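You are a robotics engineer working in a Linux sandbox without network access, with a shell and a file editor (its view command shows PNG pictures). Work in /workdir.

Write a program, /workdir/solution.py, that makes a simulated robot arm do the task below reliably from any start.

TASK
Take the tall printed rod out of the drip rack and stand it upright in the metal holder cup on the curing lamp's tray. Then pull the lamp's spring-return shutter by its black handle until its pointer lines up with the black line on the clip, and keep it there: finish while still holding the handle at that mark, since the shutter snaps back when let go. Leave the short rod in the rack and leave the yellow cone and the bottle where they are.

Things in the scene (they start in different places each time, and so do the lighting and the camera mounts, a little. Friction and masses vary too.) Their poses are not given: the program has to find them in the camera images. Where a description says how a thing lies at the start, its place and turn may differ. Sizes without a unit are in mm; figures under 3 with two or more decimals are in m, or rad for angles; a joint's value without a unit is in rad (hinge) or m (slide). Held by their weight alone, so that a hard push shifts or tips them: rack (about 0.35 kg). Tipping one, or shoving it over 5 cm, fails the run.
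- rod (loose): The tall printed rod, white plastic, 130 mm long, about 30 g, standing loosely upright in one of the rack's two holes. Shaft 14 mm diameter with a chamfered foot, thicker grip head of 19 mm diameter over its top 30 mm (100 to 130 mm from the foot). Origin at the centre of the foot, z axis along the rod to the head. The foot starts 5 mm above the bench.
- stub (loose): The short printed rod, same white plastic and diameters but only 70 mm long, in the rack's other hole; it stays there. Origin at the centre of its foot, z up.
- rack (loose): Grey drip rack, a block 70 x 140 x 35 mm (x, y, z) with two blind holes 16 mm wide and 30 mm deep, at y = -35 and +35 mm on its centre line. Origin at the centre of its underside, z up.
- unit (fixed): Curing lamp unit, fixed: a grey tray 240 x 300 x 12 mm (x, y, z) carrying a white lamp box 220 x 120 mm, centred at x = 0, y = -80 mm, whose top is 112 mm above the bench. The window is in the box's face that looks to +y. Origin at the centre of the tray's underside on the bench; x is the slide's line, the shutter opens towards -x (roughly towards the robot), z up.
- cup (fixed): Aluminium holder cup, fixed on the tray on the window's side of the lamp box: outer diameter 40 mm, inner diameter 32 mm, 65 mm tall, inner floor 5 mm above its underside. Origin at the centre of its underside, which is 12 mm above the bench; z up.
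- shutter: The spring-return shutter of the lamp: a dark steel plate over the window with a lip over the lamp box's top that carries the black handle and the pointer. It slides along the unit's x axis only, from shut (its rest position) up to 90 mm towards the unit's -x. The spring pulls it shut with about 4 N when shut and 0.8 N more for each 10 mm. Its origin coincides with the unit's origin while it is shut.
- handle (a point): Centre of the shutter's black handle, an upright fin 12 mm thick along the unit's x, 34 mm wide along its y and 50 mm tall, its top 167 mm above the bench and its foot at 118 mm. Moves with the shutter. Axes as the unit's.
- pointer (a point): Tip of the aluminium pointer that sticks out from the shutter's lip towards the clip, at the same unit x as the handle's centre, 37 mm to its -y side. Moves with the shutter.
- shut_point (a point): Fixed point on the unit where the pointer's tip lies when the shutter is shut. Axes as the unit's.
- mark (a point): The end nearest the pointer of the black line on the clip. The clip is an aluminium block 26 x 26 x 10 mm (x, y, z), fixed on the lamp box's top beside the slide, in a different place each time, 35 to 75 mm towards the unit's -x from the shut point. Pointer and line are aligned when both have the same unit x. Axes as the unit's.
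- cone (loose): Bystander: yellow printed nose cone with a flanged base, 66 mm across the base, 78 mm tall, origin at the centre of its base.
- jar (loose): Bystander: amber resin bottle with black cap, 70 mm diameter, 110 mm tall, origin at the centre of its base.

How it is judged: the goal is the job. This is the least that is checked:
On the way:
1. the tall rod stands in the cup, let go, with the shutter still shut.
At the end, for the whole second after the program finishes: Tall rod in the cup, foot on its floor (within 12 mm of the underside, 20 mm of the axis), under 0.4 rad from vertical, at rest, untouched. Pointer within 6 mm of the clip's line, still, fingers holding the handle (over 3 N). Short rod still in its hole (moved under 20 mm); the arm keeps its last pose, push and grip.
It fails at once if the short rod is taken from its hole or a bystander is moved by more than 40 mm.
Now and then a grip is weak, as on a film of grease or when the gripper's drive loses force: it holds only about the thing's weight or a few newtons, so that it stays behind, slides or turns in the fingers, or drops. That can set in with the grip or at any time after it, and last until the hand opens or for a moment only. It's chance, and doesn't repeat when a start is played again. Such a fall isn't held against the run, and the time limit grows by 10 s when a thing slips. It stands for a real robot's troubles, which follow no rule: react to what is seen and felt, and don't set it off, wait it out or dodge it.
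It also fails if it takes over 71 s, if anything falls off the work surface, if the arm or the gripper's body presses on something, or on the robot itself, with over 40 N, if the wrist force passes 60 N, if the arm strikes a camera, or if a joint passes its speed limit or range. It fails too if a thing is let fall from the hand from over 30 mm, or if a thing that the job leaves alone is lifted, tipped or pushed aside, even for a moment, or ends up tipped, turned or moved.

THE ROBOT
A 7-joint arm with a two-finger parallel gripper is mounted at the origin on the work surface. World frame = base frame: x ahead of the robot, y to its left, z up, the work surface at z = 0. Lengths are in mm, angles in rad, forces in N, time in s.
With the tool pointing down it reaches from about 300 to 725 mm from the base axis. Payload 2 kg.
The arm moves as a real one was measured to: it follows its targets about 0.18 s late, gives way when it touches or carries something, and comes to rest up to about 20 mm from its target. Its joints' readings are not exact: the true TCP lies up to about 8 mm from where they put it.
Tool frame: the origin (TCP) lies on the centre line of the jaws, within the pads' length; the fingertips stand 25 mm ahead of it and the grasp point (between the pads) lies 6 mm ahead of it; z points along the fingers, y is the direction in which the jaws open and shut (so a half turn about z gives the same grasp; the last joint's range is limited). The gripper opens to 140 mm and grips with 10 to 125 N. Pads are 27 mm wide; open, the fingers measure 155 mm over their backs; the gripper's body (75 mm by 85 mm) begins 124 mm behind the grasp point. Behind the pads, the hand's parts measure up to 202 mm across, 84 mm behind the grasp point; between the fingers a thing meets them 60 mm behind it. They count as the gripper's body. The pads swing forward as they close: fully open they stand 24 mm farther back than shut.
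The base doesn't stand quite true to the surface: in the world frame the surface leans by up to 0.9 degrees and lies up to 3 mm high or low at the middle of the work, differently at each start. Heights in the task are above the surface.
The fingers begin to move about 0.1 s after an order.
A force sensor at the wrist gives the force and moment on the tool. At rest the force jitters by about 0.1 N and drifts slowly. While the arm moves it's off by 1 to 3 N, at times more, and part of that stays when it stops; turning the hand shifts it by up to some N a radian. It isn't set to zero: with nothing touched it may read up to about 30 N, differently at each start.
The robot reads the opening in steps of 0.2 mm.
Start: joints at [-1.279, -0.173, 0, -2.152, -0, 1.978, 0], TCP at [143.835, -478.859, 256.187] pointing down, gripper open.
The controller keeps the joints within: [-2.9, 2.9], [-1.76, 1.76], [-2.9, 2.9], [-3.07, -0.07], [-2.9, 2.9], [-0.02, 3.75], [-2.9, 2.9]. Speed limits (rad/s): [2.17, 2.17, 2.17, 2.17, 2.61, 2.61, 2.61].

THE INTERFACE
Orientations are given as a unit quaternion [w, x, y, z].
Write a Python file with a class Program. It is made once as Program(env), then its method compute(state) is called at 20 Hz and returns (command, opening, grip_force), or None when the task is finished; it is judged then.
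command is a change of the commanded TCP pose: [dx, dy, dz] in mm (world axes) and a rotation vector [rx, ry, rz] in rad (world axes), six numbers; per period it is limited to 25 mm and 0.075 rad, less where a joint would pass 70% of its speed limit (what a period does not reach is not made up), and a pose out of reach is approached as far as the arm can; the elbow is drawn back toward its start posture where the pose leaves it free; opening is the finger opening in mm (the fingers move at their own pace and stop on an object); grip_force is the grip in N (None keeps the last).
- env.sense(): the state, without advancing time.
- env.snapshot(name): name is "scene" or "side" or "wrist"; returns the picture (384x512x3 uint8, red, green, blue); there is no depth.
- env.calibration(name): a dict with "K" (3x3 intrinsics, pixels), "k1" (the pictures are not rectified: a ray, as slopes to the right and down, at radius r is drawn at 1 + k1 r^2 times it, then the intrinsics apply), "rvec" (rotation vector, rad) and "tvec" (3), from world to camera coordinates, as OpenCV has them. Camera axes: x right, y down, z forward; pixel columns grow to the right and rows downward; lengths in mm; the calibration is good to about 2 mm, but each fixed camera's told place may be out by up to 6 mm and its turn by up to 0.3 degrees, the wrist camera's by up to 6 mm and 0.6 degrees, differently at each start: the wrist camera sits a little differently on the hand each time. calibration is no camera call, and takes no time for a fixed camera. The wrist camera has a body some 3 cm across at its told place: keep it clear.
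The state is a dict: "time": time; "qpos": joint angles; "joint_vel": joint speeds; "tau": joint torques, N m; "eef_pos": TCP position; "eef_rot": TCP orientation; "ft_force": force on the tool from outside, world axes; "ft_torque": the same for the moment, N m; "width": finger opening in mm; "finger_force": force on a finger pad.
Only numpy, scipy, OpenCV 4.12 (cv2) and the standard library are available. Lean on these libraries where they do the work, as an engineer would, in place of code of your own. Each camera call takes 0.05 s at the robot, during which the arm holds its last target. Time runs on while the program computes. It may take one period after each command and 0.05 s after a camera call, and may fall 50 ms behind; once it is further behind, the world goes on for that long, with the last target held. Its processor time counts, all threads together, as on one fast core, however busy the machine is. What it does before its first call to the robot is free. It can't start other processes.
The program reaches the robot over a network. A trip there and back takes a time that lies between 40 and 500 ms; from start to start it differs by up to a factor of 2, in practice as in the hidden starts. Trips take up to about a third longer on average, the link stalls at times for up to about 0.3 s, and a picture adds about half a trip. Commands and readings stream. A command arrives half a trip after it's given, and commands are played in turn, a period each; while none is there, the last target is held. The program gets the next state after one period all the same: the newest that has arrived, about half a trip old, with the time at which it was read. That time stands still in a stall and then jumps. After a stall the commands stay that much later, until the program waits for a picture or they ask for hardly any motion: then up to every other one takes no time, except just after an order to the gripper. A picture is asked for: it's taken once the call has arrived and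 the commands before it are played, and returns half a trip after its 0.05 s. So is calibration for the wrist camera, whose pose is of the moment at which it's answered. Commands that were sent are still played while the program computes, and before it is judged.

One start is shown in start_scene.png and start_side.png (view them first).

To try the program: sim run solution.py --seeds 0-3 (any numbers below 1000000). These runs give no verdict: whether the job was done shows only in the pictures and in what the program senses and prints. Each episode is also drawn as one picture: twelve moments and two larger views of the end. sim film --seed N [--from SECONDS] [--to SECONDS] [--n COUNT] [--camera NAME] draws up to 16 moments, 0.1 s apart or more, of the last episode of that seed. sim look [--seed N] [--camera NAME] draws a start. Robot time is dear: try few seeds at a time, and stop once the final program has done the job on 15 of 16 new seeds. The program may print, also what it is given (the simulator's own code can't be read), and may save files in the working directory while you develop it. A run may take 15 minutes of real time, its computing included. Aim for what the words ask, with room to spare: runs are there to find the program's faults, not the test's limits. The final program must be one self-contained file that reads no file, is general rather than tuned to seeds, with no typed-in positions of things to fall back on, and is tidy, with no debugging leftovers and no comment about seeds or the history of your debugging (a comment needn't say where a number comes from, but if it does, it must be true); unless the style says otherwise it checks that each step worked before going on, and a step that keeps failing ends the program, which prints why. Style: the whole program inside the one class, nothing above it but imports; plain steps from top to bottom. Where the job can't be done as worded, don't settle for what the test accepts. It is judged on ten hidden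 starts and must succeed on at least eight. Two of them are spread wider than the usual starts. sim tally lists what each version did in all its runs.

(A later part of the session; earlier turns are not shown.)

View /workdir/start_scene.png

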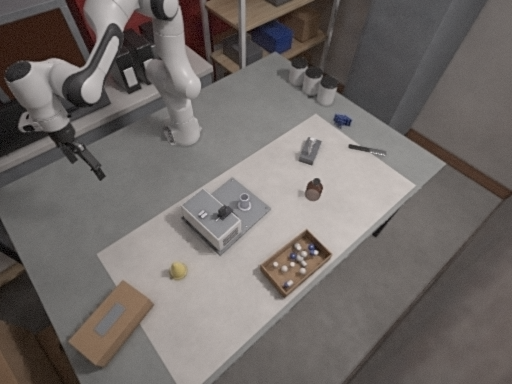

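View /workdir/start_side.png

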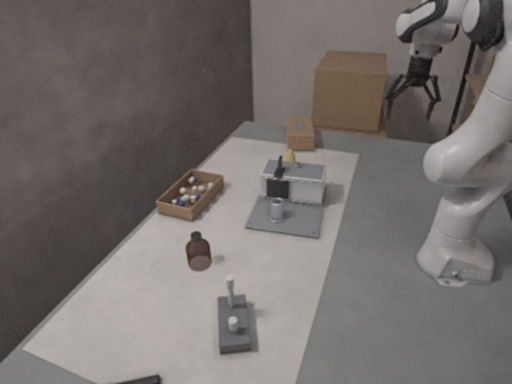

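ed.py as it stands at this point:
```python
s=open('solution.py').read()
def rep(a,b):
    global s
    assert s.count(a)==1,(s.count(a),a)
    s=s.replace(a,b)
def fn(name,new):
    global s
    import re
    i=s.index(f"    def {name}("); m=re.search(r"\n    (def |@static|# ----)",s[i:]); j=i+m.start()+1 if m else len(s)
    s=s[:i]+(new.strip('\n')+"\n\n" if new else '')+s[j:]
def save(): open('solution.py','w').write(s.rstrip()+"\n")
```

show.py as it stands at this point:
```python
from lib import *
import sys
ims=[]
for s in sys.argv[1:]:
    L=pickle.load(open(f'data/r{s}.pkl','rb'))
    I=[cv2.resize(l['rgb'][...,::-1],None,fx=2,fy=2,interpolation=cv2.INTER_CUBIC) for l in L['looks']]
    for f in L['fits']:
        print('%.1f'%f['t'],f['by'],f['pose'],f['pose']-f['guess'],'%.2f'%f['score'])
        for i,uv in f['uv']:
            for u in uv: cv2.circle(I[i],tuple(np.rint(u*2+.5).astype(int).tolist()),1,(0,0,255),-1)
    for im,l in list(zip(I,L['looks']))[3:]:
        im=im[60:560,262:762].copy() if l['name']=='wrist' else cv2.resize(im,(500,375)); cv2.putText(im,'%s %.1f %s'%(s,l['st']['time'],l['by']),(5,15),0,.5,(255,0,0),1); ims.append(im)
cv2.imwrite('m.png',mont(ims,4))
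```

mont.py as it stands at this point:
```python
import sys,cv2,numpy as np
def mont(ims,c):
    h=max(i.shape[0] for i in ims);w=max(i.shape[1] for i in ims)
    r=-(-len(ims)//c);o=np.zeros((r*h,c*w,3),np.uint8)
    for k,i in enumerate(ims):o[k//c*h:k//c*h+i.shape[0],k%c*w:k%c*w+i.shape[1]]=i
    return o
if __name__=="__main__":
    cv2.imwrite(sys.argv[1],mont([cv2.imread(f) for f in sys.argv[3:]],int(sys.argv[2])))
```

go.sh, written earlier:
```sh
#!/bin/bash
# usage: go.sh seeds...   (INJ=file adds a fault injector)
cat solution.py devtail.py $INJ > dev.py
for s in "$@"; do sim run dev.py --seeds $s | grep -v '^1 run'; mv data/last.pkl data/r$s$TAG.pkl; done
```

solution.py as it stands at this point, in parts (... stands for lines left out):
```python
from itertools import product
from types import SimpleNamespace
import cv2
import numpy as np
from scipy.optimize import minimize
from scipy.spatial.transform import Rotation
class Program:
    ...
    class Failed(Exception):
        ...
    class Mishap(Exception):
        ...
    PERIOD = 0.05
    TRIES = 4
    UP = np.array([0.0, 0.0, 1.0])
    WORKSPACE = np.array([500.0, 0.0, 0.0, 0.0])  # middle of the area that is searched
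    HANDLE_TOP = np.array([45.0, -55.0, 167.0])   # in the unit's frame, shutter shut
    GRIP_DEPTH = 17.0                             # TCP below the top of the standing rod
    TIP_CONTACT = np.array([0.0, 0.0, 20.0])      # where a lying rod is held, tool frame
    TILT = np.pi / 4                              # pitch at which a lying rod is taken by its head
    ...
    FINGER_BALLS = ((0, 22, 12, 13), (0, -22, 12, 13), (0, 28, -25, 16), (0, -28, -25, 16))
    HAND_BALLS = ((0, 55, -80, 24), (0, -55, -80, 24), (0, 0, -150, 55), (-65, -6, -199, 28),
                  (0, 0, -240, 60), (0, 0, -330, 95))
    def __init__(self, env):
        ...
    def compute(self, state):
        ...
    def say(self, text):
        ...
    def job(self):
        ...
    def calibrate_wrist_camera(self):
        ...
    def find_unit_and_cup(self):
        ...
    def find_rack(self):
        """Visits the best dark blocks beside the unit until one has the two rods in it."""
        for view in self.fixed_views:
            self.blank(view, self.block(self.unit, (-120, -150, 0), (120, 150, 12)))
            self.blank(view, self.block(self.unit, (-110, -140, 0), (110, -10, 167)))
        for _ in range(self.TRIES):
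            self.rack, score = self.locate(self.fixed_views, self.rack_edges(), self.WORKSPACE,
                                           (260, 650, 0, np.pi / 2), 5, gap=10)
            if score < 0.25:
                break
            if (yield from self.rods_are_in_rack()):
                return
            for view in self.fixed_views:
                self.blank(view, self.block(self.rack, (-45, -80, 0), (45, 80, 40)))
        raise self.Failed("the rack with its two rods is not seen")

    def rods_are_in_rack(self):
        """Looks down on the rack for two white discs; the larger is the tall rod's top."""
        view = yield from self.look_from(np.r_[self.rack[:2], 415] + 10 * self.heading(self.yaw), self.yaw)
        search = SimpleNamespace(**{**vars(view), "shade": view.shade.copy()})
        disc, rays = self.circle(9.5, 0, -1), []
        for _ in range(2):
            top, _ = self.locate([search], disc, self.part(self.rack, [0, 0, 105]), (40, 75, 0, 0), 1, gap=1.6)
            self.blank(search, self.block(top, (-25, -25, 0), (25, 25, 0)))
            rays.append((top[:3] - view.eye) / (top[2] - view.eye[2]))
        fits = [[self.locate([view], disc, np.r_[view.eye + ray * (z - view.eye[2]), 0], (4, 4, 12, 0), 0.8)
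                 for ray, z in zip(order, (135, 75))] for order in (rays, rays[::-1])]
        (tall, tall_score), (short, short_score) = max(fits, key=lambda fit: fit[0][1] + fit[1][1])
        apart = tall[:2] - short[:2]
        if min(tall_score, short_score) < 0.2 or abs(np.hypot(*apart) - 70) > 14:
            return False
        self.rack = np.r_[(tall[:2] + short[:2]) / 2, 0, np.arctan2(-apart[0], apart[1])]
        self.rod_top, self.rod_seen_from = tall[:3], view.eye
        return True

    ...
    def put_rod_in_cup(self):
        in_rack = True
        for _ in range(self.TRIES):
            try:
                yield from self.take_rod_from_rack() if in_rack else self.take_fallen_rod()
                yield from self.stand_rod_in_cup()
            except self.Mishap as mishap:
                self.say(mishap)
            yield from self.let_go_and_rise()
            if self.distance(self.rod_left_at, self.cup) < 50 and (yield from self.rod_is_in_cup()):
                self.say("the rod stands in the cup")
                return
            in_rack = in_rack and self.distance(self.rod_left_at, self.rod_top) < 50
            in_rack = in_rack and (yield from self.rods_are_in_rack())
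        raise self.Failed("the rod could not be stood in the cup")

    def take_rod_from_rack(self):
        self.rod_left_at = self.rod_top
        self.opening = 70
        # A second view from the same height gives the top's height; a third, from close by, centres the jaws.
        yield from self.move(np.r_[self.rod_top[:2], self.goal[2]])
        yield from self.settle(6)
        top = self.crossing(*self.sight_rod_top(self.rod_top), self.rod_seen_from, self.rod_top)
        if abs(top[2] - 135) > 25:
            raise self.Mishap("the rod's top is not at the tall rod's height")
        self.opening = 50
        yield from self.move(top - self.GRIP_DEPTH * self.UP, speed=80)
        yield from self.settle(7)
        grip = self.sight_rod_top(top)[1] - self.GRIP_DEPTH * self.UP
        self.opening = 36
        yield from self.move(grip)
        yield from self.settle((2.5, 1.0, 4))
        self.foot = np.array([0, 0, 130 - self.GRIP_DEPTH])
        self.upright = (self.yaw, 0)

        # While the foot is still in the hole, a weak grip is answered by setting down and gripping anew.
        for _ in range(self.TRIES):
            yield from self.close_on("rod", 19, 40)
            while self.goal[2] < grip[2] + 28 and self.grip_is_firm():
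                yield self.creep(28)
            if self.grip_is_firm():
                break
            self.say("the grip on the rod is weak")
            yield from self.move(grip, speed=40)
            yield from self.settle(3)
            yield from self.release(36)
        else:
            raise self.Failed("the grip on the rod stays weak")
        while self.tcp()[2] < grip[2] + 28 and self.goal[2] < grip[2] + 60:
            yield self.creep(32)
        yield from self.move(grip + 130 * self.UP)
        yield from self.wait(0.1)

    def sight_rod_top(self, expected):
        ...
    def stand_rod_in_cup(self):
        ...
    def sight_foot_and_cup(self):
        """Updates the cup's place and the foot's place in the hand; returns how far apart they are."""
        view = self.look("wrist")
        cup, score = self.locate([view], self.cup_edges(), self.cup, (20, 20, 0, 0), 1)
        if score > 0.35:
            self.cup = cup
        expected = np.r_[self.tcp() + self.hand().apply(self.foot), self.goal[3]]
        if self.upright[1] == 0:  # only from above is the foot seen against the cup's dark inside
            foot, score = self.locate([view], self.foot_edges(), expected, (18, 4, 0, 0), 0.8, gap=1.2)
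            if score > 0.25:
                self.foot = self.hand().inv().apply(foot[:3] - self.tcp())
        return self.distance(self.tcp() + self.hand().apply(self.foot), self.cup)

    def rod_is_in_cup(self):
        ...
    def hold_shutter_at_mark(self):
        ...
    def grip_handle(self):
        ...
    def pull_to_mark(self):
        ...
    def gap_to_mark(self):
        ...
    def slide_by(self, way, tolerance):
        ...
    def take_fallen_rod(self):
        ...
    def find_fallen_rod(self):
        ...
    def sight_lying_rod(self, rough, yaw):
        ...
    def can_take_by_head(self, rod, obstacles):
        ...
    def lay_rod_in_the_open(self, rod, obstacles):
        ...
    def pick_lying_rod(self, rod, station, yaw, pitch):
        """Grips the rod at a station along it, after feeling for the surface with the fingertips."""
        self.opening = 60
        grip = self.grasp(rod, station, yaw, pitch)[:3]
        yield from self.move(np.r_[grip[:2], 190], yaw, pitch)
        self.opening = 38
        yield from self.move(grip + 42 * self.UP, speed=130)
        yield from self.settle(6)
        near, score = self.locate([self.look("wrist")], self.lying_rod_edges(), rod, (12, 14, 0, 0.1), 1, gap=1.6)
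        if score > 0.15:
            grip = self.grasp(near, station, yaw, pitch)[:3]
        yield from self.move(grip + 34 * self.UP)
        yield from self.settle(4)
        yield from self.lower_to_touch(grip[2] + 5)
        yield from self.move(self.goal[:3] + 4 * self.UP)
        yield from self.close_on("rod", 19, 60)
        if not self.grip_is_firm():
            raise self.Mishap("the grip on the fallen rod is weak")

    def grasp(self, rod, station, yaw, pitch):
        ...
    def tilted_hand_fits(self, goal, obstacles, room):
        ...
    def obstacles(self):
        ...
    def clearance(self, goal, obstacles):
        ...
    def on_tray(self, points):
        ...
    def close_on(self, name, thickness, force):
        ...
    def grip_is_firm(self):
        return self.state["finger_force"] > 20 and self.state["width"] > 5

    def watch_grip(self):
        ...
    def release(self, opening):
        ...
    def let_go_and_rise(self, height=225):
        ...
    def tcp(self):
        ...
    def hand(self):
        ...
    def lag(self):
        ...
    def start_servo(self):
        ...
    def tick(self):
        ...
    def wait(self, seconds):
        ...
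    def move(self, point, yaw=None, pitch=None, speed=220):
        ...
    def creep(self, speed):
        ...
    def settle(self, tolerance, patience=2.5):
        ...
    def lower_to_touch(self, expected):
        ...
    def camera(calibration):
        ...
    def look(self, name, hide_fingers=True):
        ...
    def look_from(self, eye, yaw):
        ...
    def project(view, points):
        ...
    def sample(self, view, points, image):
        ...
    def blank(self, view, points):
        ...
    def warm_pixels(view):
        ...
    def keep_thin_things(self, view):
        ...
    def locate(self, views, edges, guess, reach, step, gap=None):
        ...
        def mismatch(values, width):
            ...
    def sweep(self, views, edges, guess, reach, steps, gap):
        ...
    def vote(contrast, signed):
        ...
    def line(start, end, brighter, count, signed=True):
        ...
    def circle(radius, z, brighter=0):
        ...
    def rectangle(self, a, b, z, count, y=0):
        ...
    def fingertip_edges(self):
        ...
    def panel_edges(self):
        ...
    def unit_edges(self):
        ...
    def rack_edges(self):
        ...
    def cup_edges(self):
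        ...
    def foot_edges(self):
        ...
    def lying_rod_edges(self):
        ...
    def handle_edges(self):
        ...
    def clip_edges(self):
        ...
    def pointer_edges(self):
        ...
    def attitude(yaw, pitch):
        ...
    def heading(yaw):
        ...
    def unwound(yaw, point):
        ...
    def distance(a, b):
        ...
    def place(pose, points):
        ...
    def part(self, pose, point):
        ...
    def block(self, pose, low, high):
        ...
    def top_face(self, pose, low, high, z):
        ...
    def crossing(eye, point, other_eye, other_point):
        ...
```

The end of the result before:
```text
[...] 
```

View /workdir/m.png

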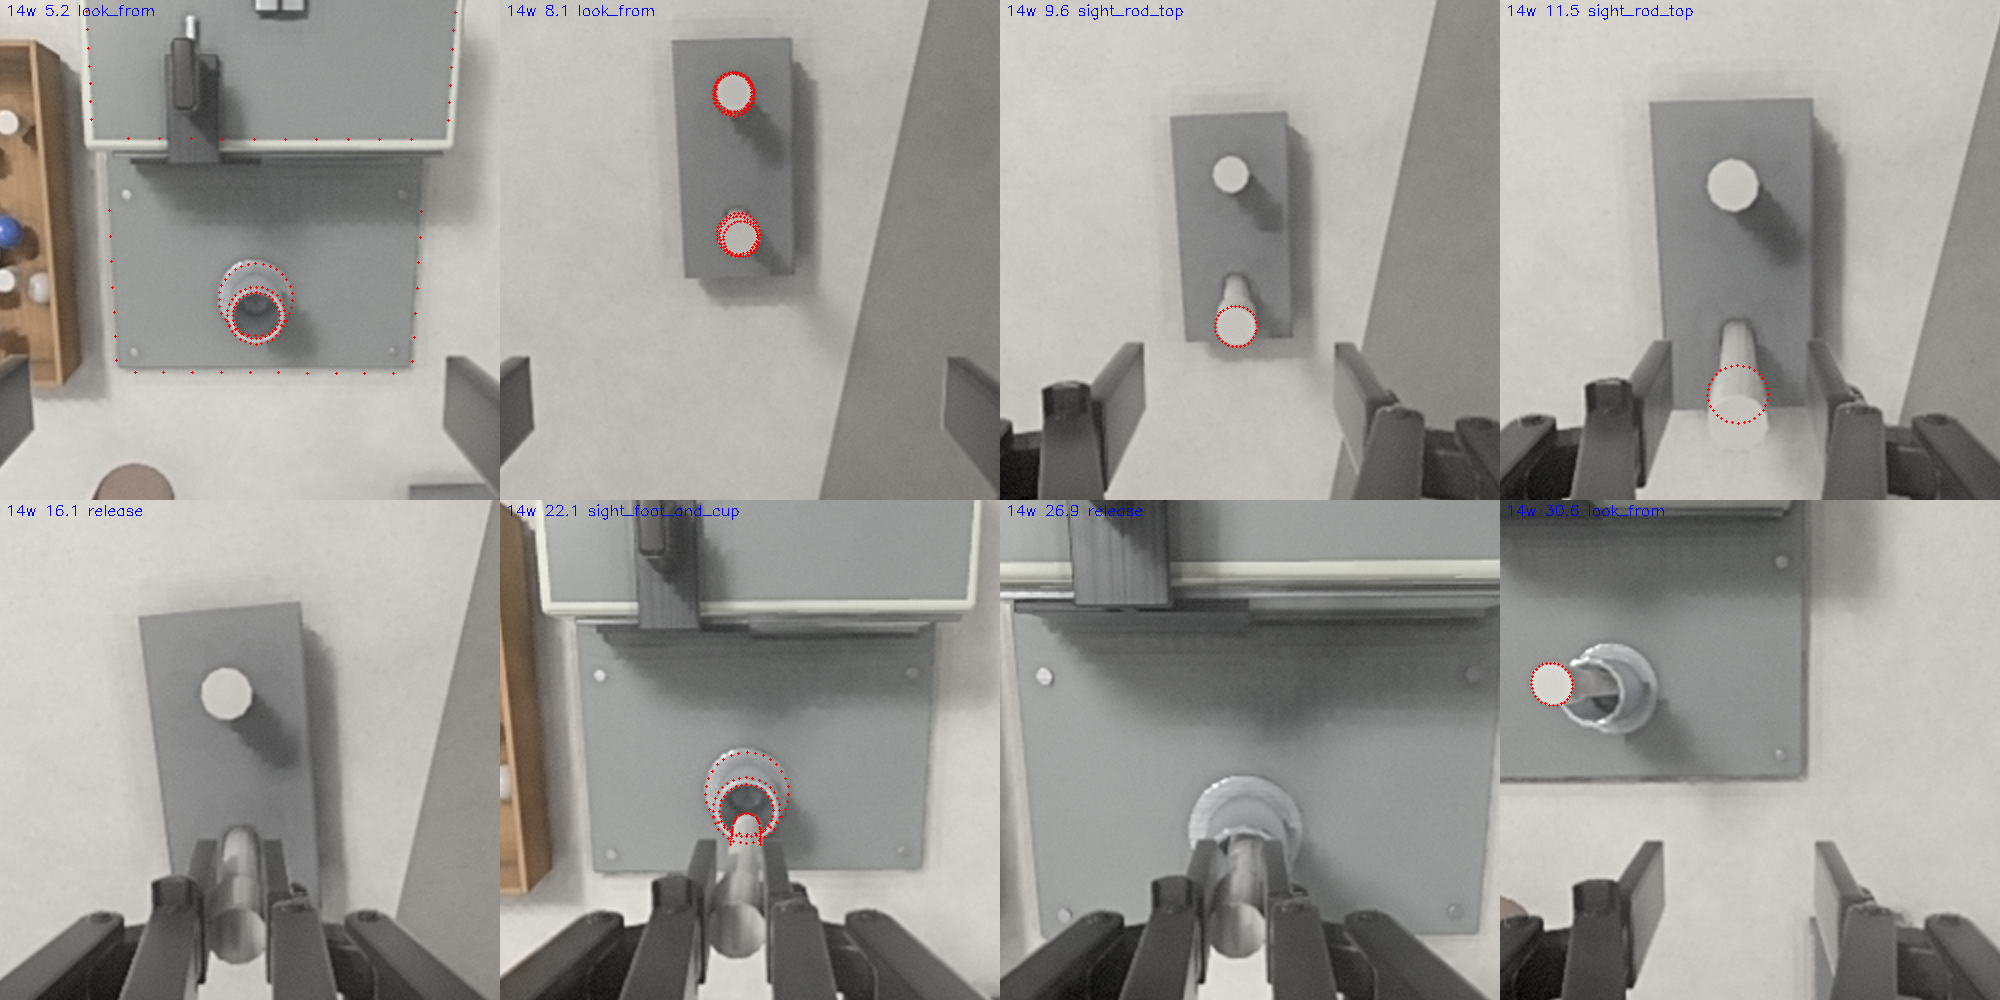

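```bash
cd /workdir; python3 - <<'E'
from ed import *
rep('''        grip = self.sight_rod_top(top)[1] - self.GRIP_DEPTH * self.UP
''','''        across = self.heading(self.yaw + np.pi / 2)
        grip = top + across * ((self.sight_rod_top(top)[1] - top) @ across) - self.GRIP_DEPTH * self.UP
''')
rep("        if score > 0.15:\n            grip = self.grasp(near","        if score > 0.25:\n            grip = self.grasp(near")
rep("yield from self.move(grip, speed=40)","yield from self.move(grip, speed=20)")
rep('self.state["finger_force"] > 20 and','self.state["finger_force"] > 0.7 * self.grip_force and')
rep('''            if (yield from self.rods_are_in_rack()):
                return
''','''            for height in (415, 480):  # the hand's shadow falls elsewhere at the second
                if (yield from self.rods_are_in_rack(height)):
                    return
''')
rep("def rods_are_in_rack(self):","def rods_are_in_rack(self, height):")
rep("np.r_[self.rack[:2], 415]","np.r_[self.rack[:2], height]")
rep("(yield from self.rods_are_in_rack())","(yield from self.rods_are_in_rack(self.rod_seen_from[2]))")
save()
E
python3 show.py 11d | sed -n 6,11p; ./go.sh 6 8 10 19; python3 show.py 6 8 10 19 | awk '{print $1,$2,$NF}' | tr '\n' ';' | sed 's/0\.[0-9] calib/\n&/g'; python3 -c "
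import cv2;i=cv2.imread('m.png');t=[i[r:r+500,c:c+500] for r in range(0,i.shape[0],500) for c in range(0,2000,500)]
from mont import mont
cv2.imwrite('m.png',mont([cv2.resize(x,(280,280),interpolation=cv2.INTER_AREA) for x in t],7))"
```

View /workdir/m.png

```text
8.2 rods_are_in_rack [442.43 287.99 105.     0.61] [-10.72  26.29   0.     0.  ] 0.75
8.2 rods_are_in_rack [480.51 228.34 105.     0.61] [ 27.36 -33.37   0.     0.  ] 0.61
8.2 rods_are_in_rack [443.17 286.91 123.     0.  ] [ -0.53   0.6  -12.     0.  ] 0.46
8.2 rods_are_in_rack [482.9  224.32  87.     0.  ] [-0.03  0.06 12.    0.  ] 0.30
8.2 rods_are_in_rack [478.05 232.65 136.59   0.  ] [-0.05  0.23  1.59  0.  ] 0.60
8.2 rods_are_in_rack [441.33 289.48  80.09   0.  ] [ 0.16 -0.2   5.09  0.  ] 0.67
seed 6: ran (37.73 s, 0.47 s of it while the program computed)
  peaks (forces smoothed over 0.04 s; joint_speed as a share of its limit): {'wrist_N': 7.29, 'joint_speed': 0.34}
  printed:
    27.6 s: the rod stands in the cup
    36.4 s: holding the handle with the pointer 0.1 mm from the line
seed 6 drawn, picture: /workdir/pics/film_46_6.png
seed 8: ran (37.03 s, 0.53 s of it while the program computed)
  peaks (forces smoothed over 0.04 s; joint_speed as a share of its limit): {'wrist_N': 7.76, 'joint_speed': 0.35}
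  printed:
    26.4 s: the rod stands in the cup
    35.7 s: holding the handle with the pointer 0.3 mm from the line
seed 8 drawn, picture: /workdir/pics/film_47_8.png
seed 10: ran (39.66 s, 0.47 s of it while the program computed)
  peaks (forces smoothed over 0.04 s; joint_speed as a share of its limit): {'wrist_N': 8.79, 'joint_speed': 0.29}
  printed:
    28.2 s: the rod stands in the cup
    38.3 s: holding the handle with the pointer 0.6 mm from the line
seed 10 drawn, picture: /workdir/pics/film_48_10.png
seed 19: ran (35.99 s, 0.39 s of it while the program computed)
  peaks (forces smoothed over 0.04 s; joint_speed as a share of its limit): {'wrist_N': 9.9, 'joint_speed': 0.29}
  printed:
    24.8 s: the rod stands in the cup
    34.7 s: holding the handle with the pointer 0.3 mm from the line
seed 19 drawn, picture: /workdir/pics/film_49_19.png

0.2 calibrate_wrist_camera 0.76;0.6 find_unit_and_cup 0.43;4.9 find_unit_and_cup 0.53;4.9 find_unit_and_cup 0.68;4.9 find_rack 0.65;8.2 rods_are_in_rack 0.76;8.2 rods_are_in_rack 0.54;8.2 rods_are_in_rack 0.56;8.2 rods_are_in_rack 0.26;8.2 rods_are_in_rack 0.58;8.2 rods_are_in_rack 0.65;10.0 sight_rod_top 0.70;11.8 sight_rod_top 0.45;20.4 sight_foot_and_cup 0.46;20.4 sight_foot_and_cup 0.34;27.6 rod_is_in_cup 0.54;29.8 grip_handle 0.36;29.8 grip_handle 0.65;33.3 gap_to_mark 0.79;33.3 gap_to_mark 0.59;36.4 gap_to_mark 0.80;36.4 gap_to_mark 0.63;
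0.2 calibrate_wrist_camera 0.80;0.6 find_unit_and_cup 0.39;5.1 find_unit_and_cup 0.61;5.1 find_unit_and_cup 0.69;5.1 find_rack 0.55;8.2 rods_are_in_rack 0.72;8.2 rods_are_in_rack 0.45;8.2 rods_are_in_rack 0.44;8.2 rods_are_in_rack 0.31;8.2 rods_are_in_rack 0.55;8.2 rods_are_in_rack 0.63;10.0 sight_rod_top 0.66;11.8 sight_rod_top 0.54;19.3 sight_foot_and_cup 0.50;19.3 sight_foot_and_cup 0.47;26.4 rod_is_in_cup 0.52;28.9 grip_handle 0.39;28.9 grip_handle 0.69;32.4 gap_to_mark 0.79;32.4 gap_to_mark 0.61;35.7 gap_to_mark 0.80;35.7 gap_to_mark 0.60;
0.3 calibrate_wrist_camera 0.77;0.7 find_unit_and_cup 0.35;5.1 find_unit_and_cup 0.46;5.1 find_unit_and_cup 0.73;5.1 find_rack 0.58;8.3 rods_are_in_rack 0.76;8.3 rods_are_in_rack 0.53;8.3 rods_are_in_rack 0.55;8.3 rods_are_in_rack 0.27;8.3 rods_are_in_rack 0.60;8.3 rods_are_in_rack 0.65;10.2 sight_rod_top 0.57;12.1 sight_rod_top 0.69;20.7 sight_foot_and_cup 0.55;20.7 sight_foot_and_cup 0.44;28.2 rod_is_in_cup 0.39;28.2 rod_is_in_cup 0.27;30.4 grip_handle 0.40;30.4 grip_handle 0.53;34.4 gap_to_mark 0.79;34.4 gap_to_mark 0.62;38.3 gap_to_mark 0.79;38.3 gap_to_mark 0.60;
0.2 calibrate_wrist_camera 0.76;0.5 find_unit_and_cup 0.31;4.6 find_unit_and_cup 0.50;4.6 find_unit_and_cup 0.73;4.6 find_rack 0.57;7.8 rods_are_in_rack 0.80;7.8 rods_are_in_rack 0.62;7.8 rods_are_in_rack 0.63;7.8 rods_are_in_rack 0.30;7.8 rods_are_in_rack 0.66;7.8 rods_are_in_rack 0.70;9.5 sight_rod_top 0.66;11.3 sight_rod_top 0.71;17.7 sight_foot_and_cup 0.47;17.7 sight_foot_and_cup 0.57;24.8 rod_is_in_cup 0.54;26.9 grip_handle 0.37;26.9 grip_handle 0.63;30.6 gap_to_mark 0.80;30.6 gap_to_mark 0.57;34.7 gap_to_mark 0.78;34.7 gap_to_mark 0.57;
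```

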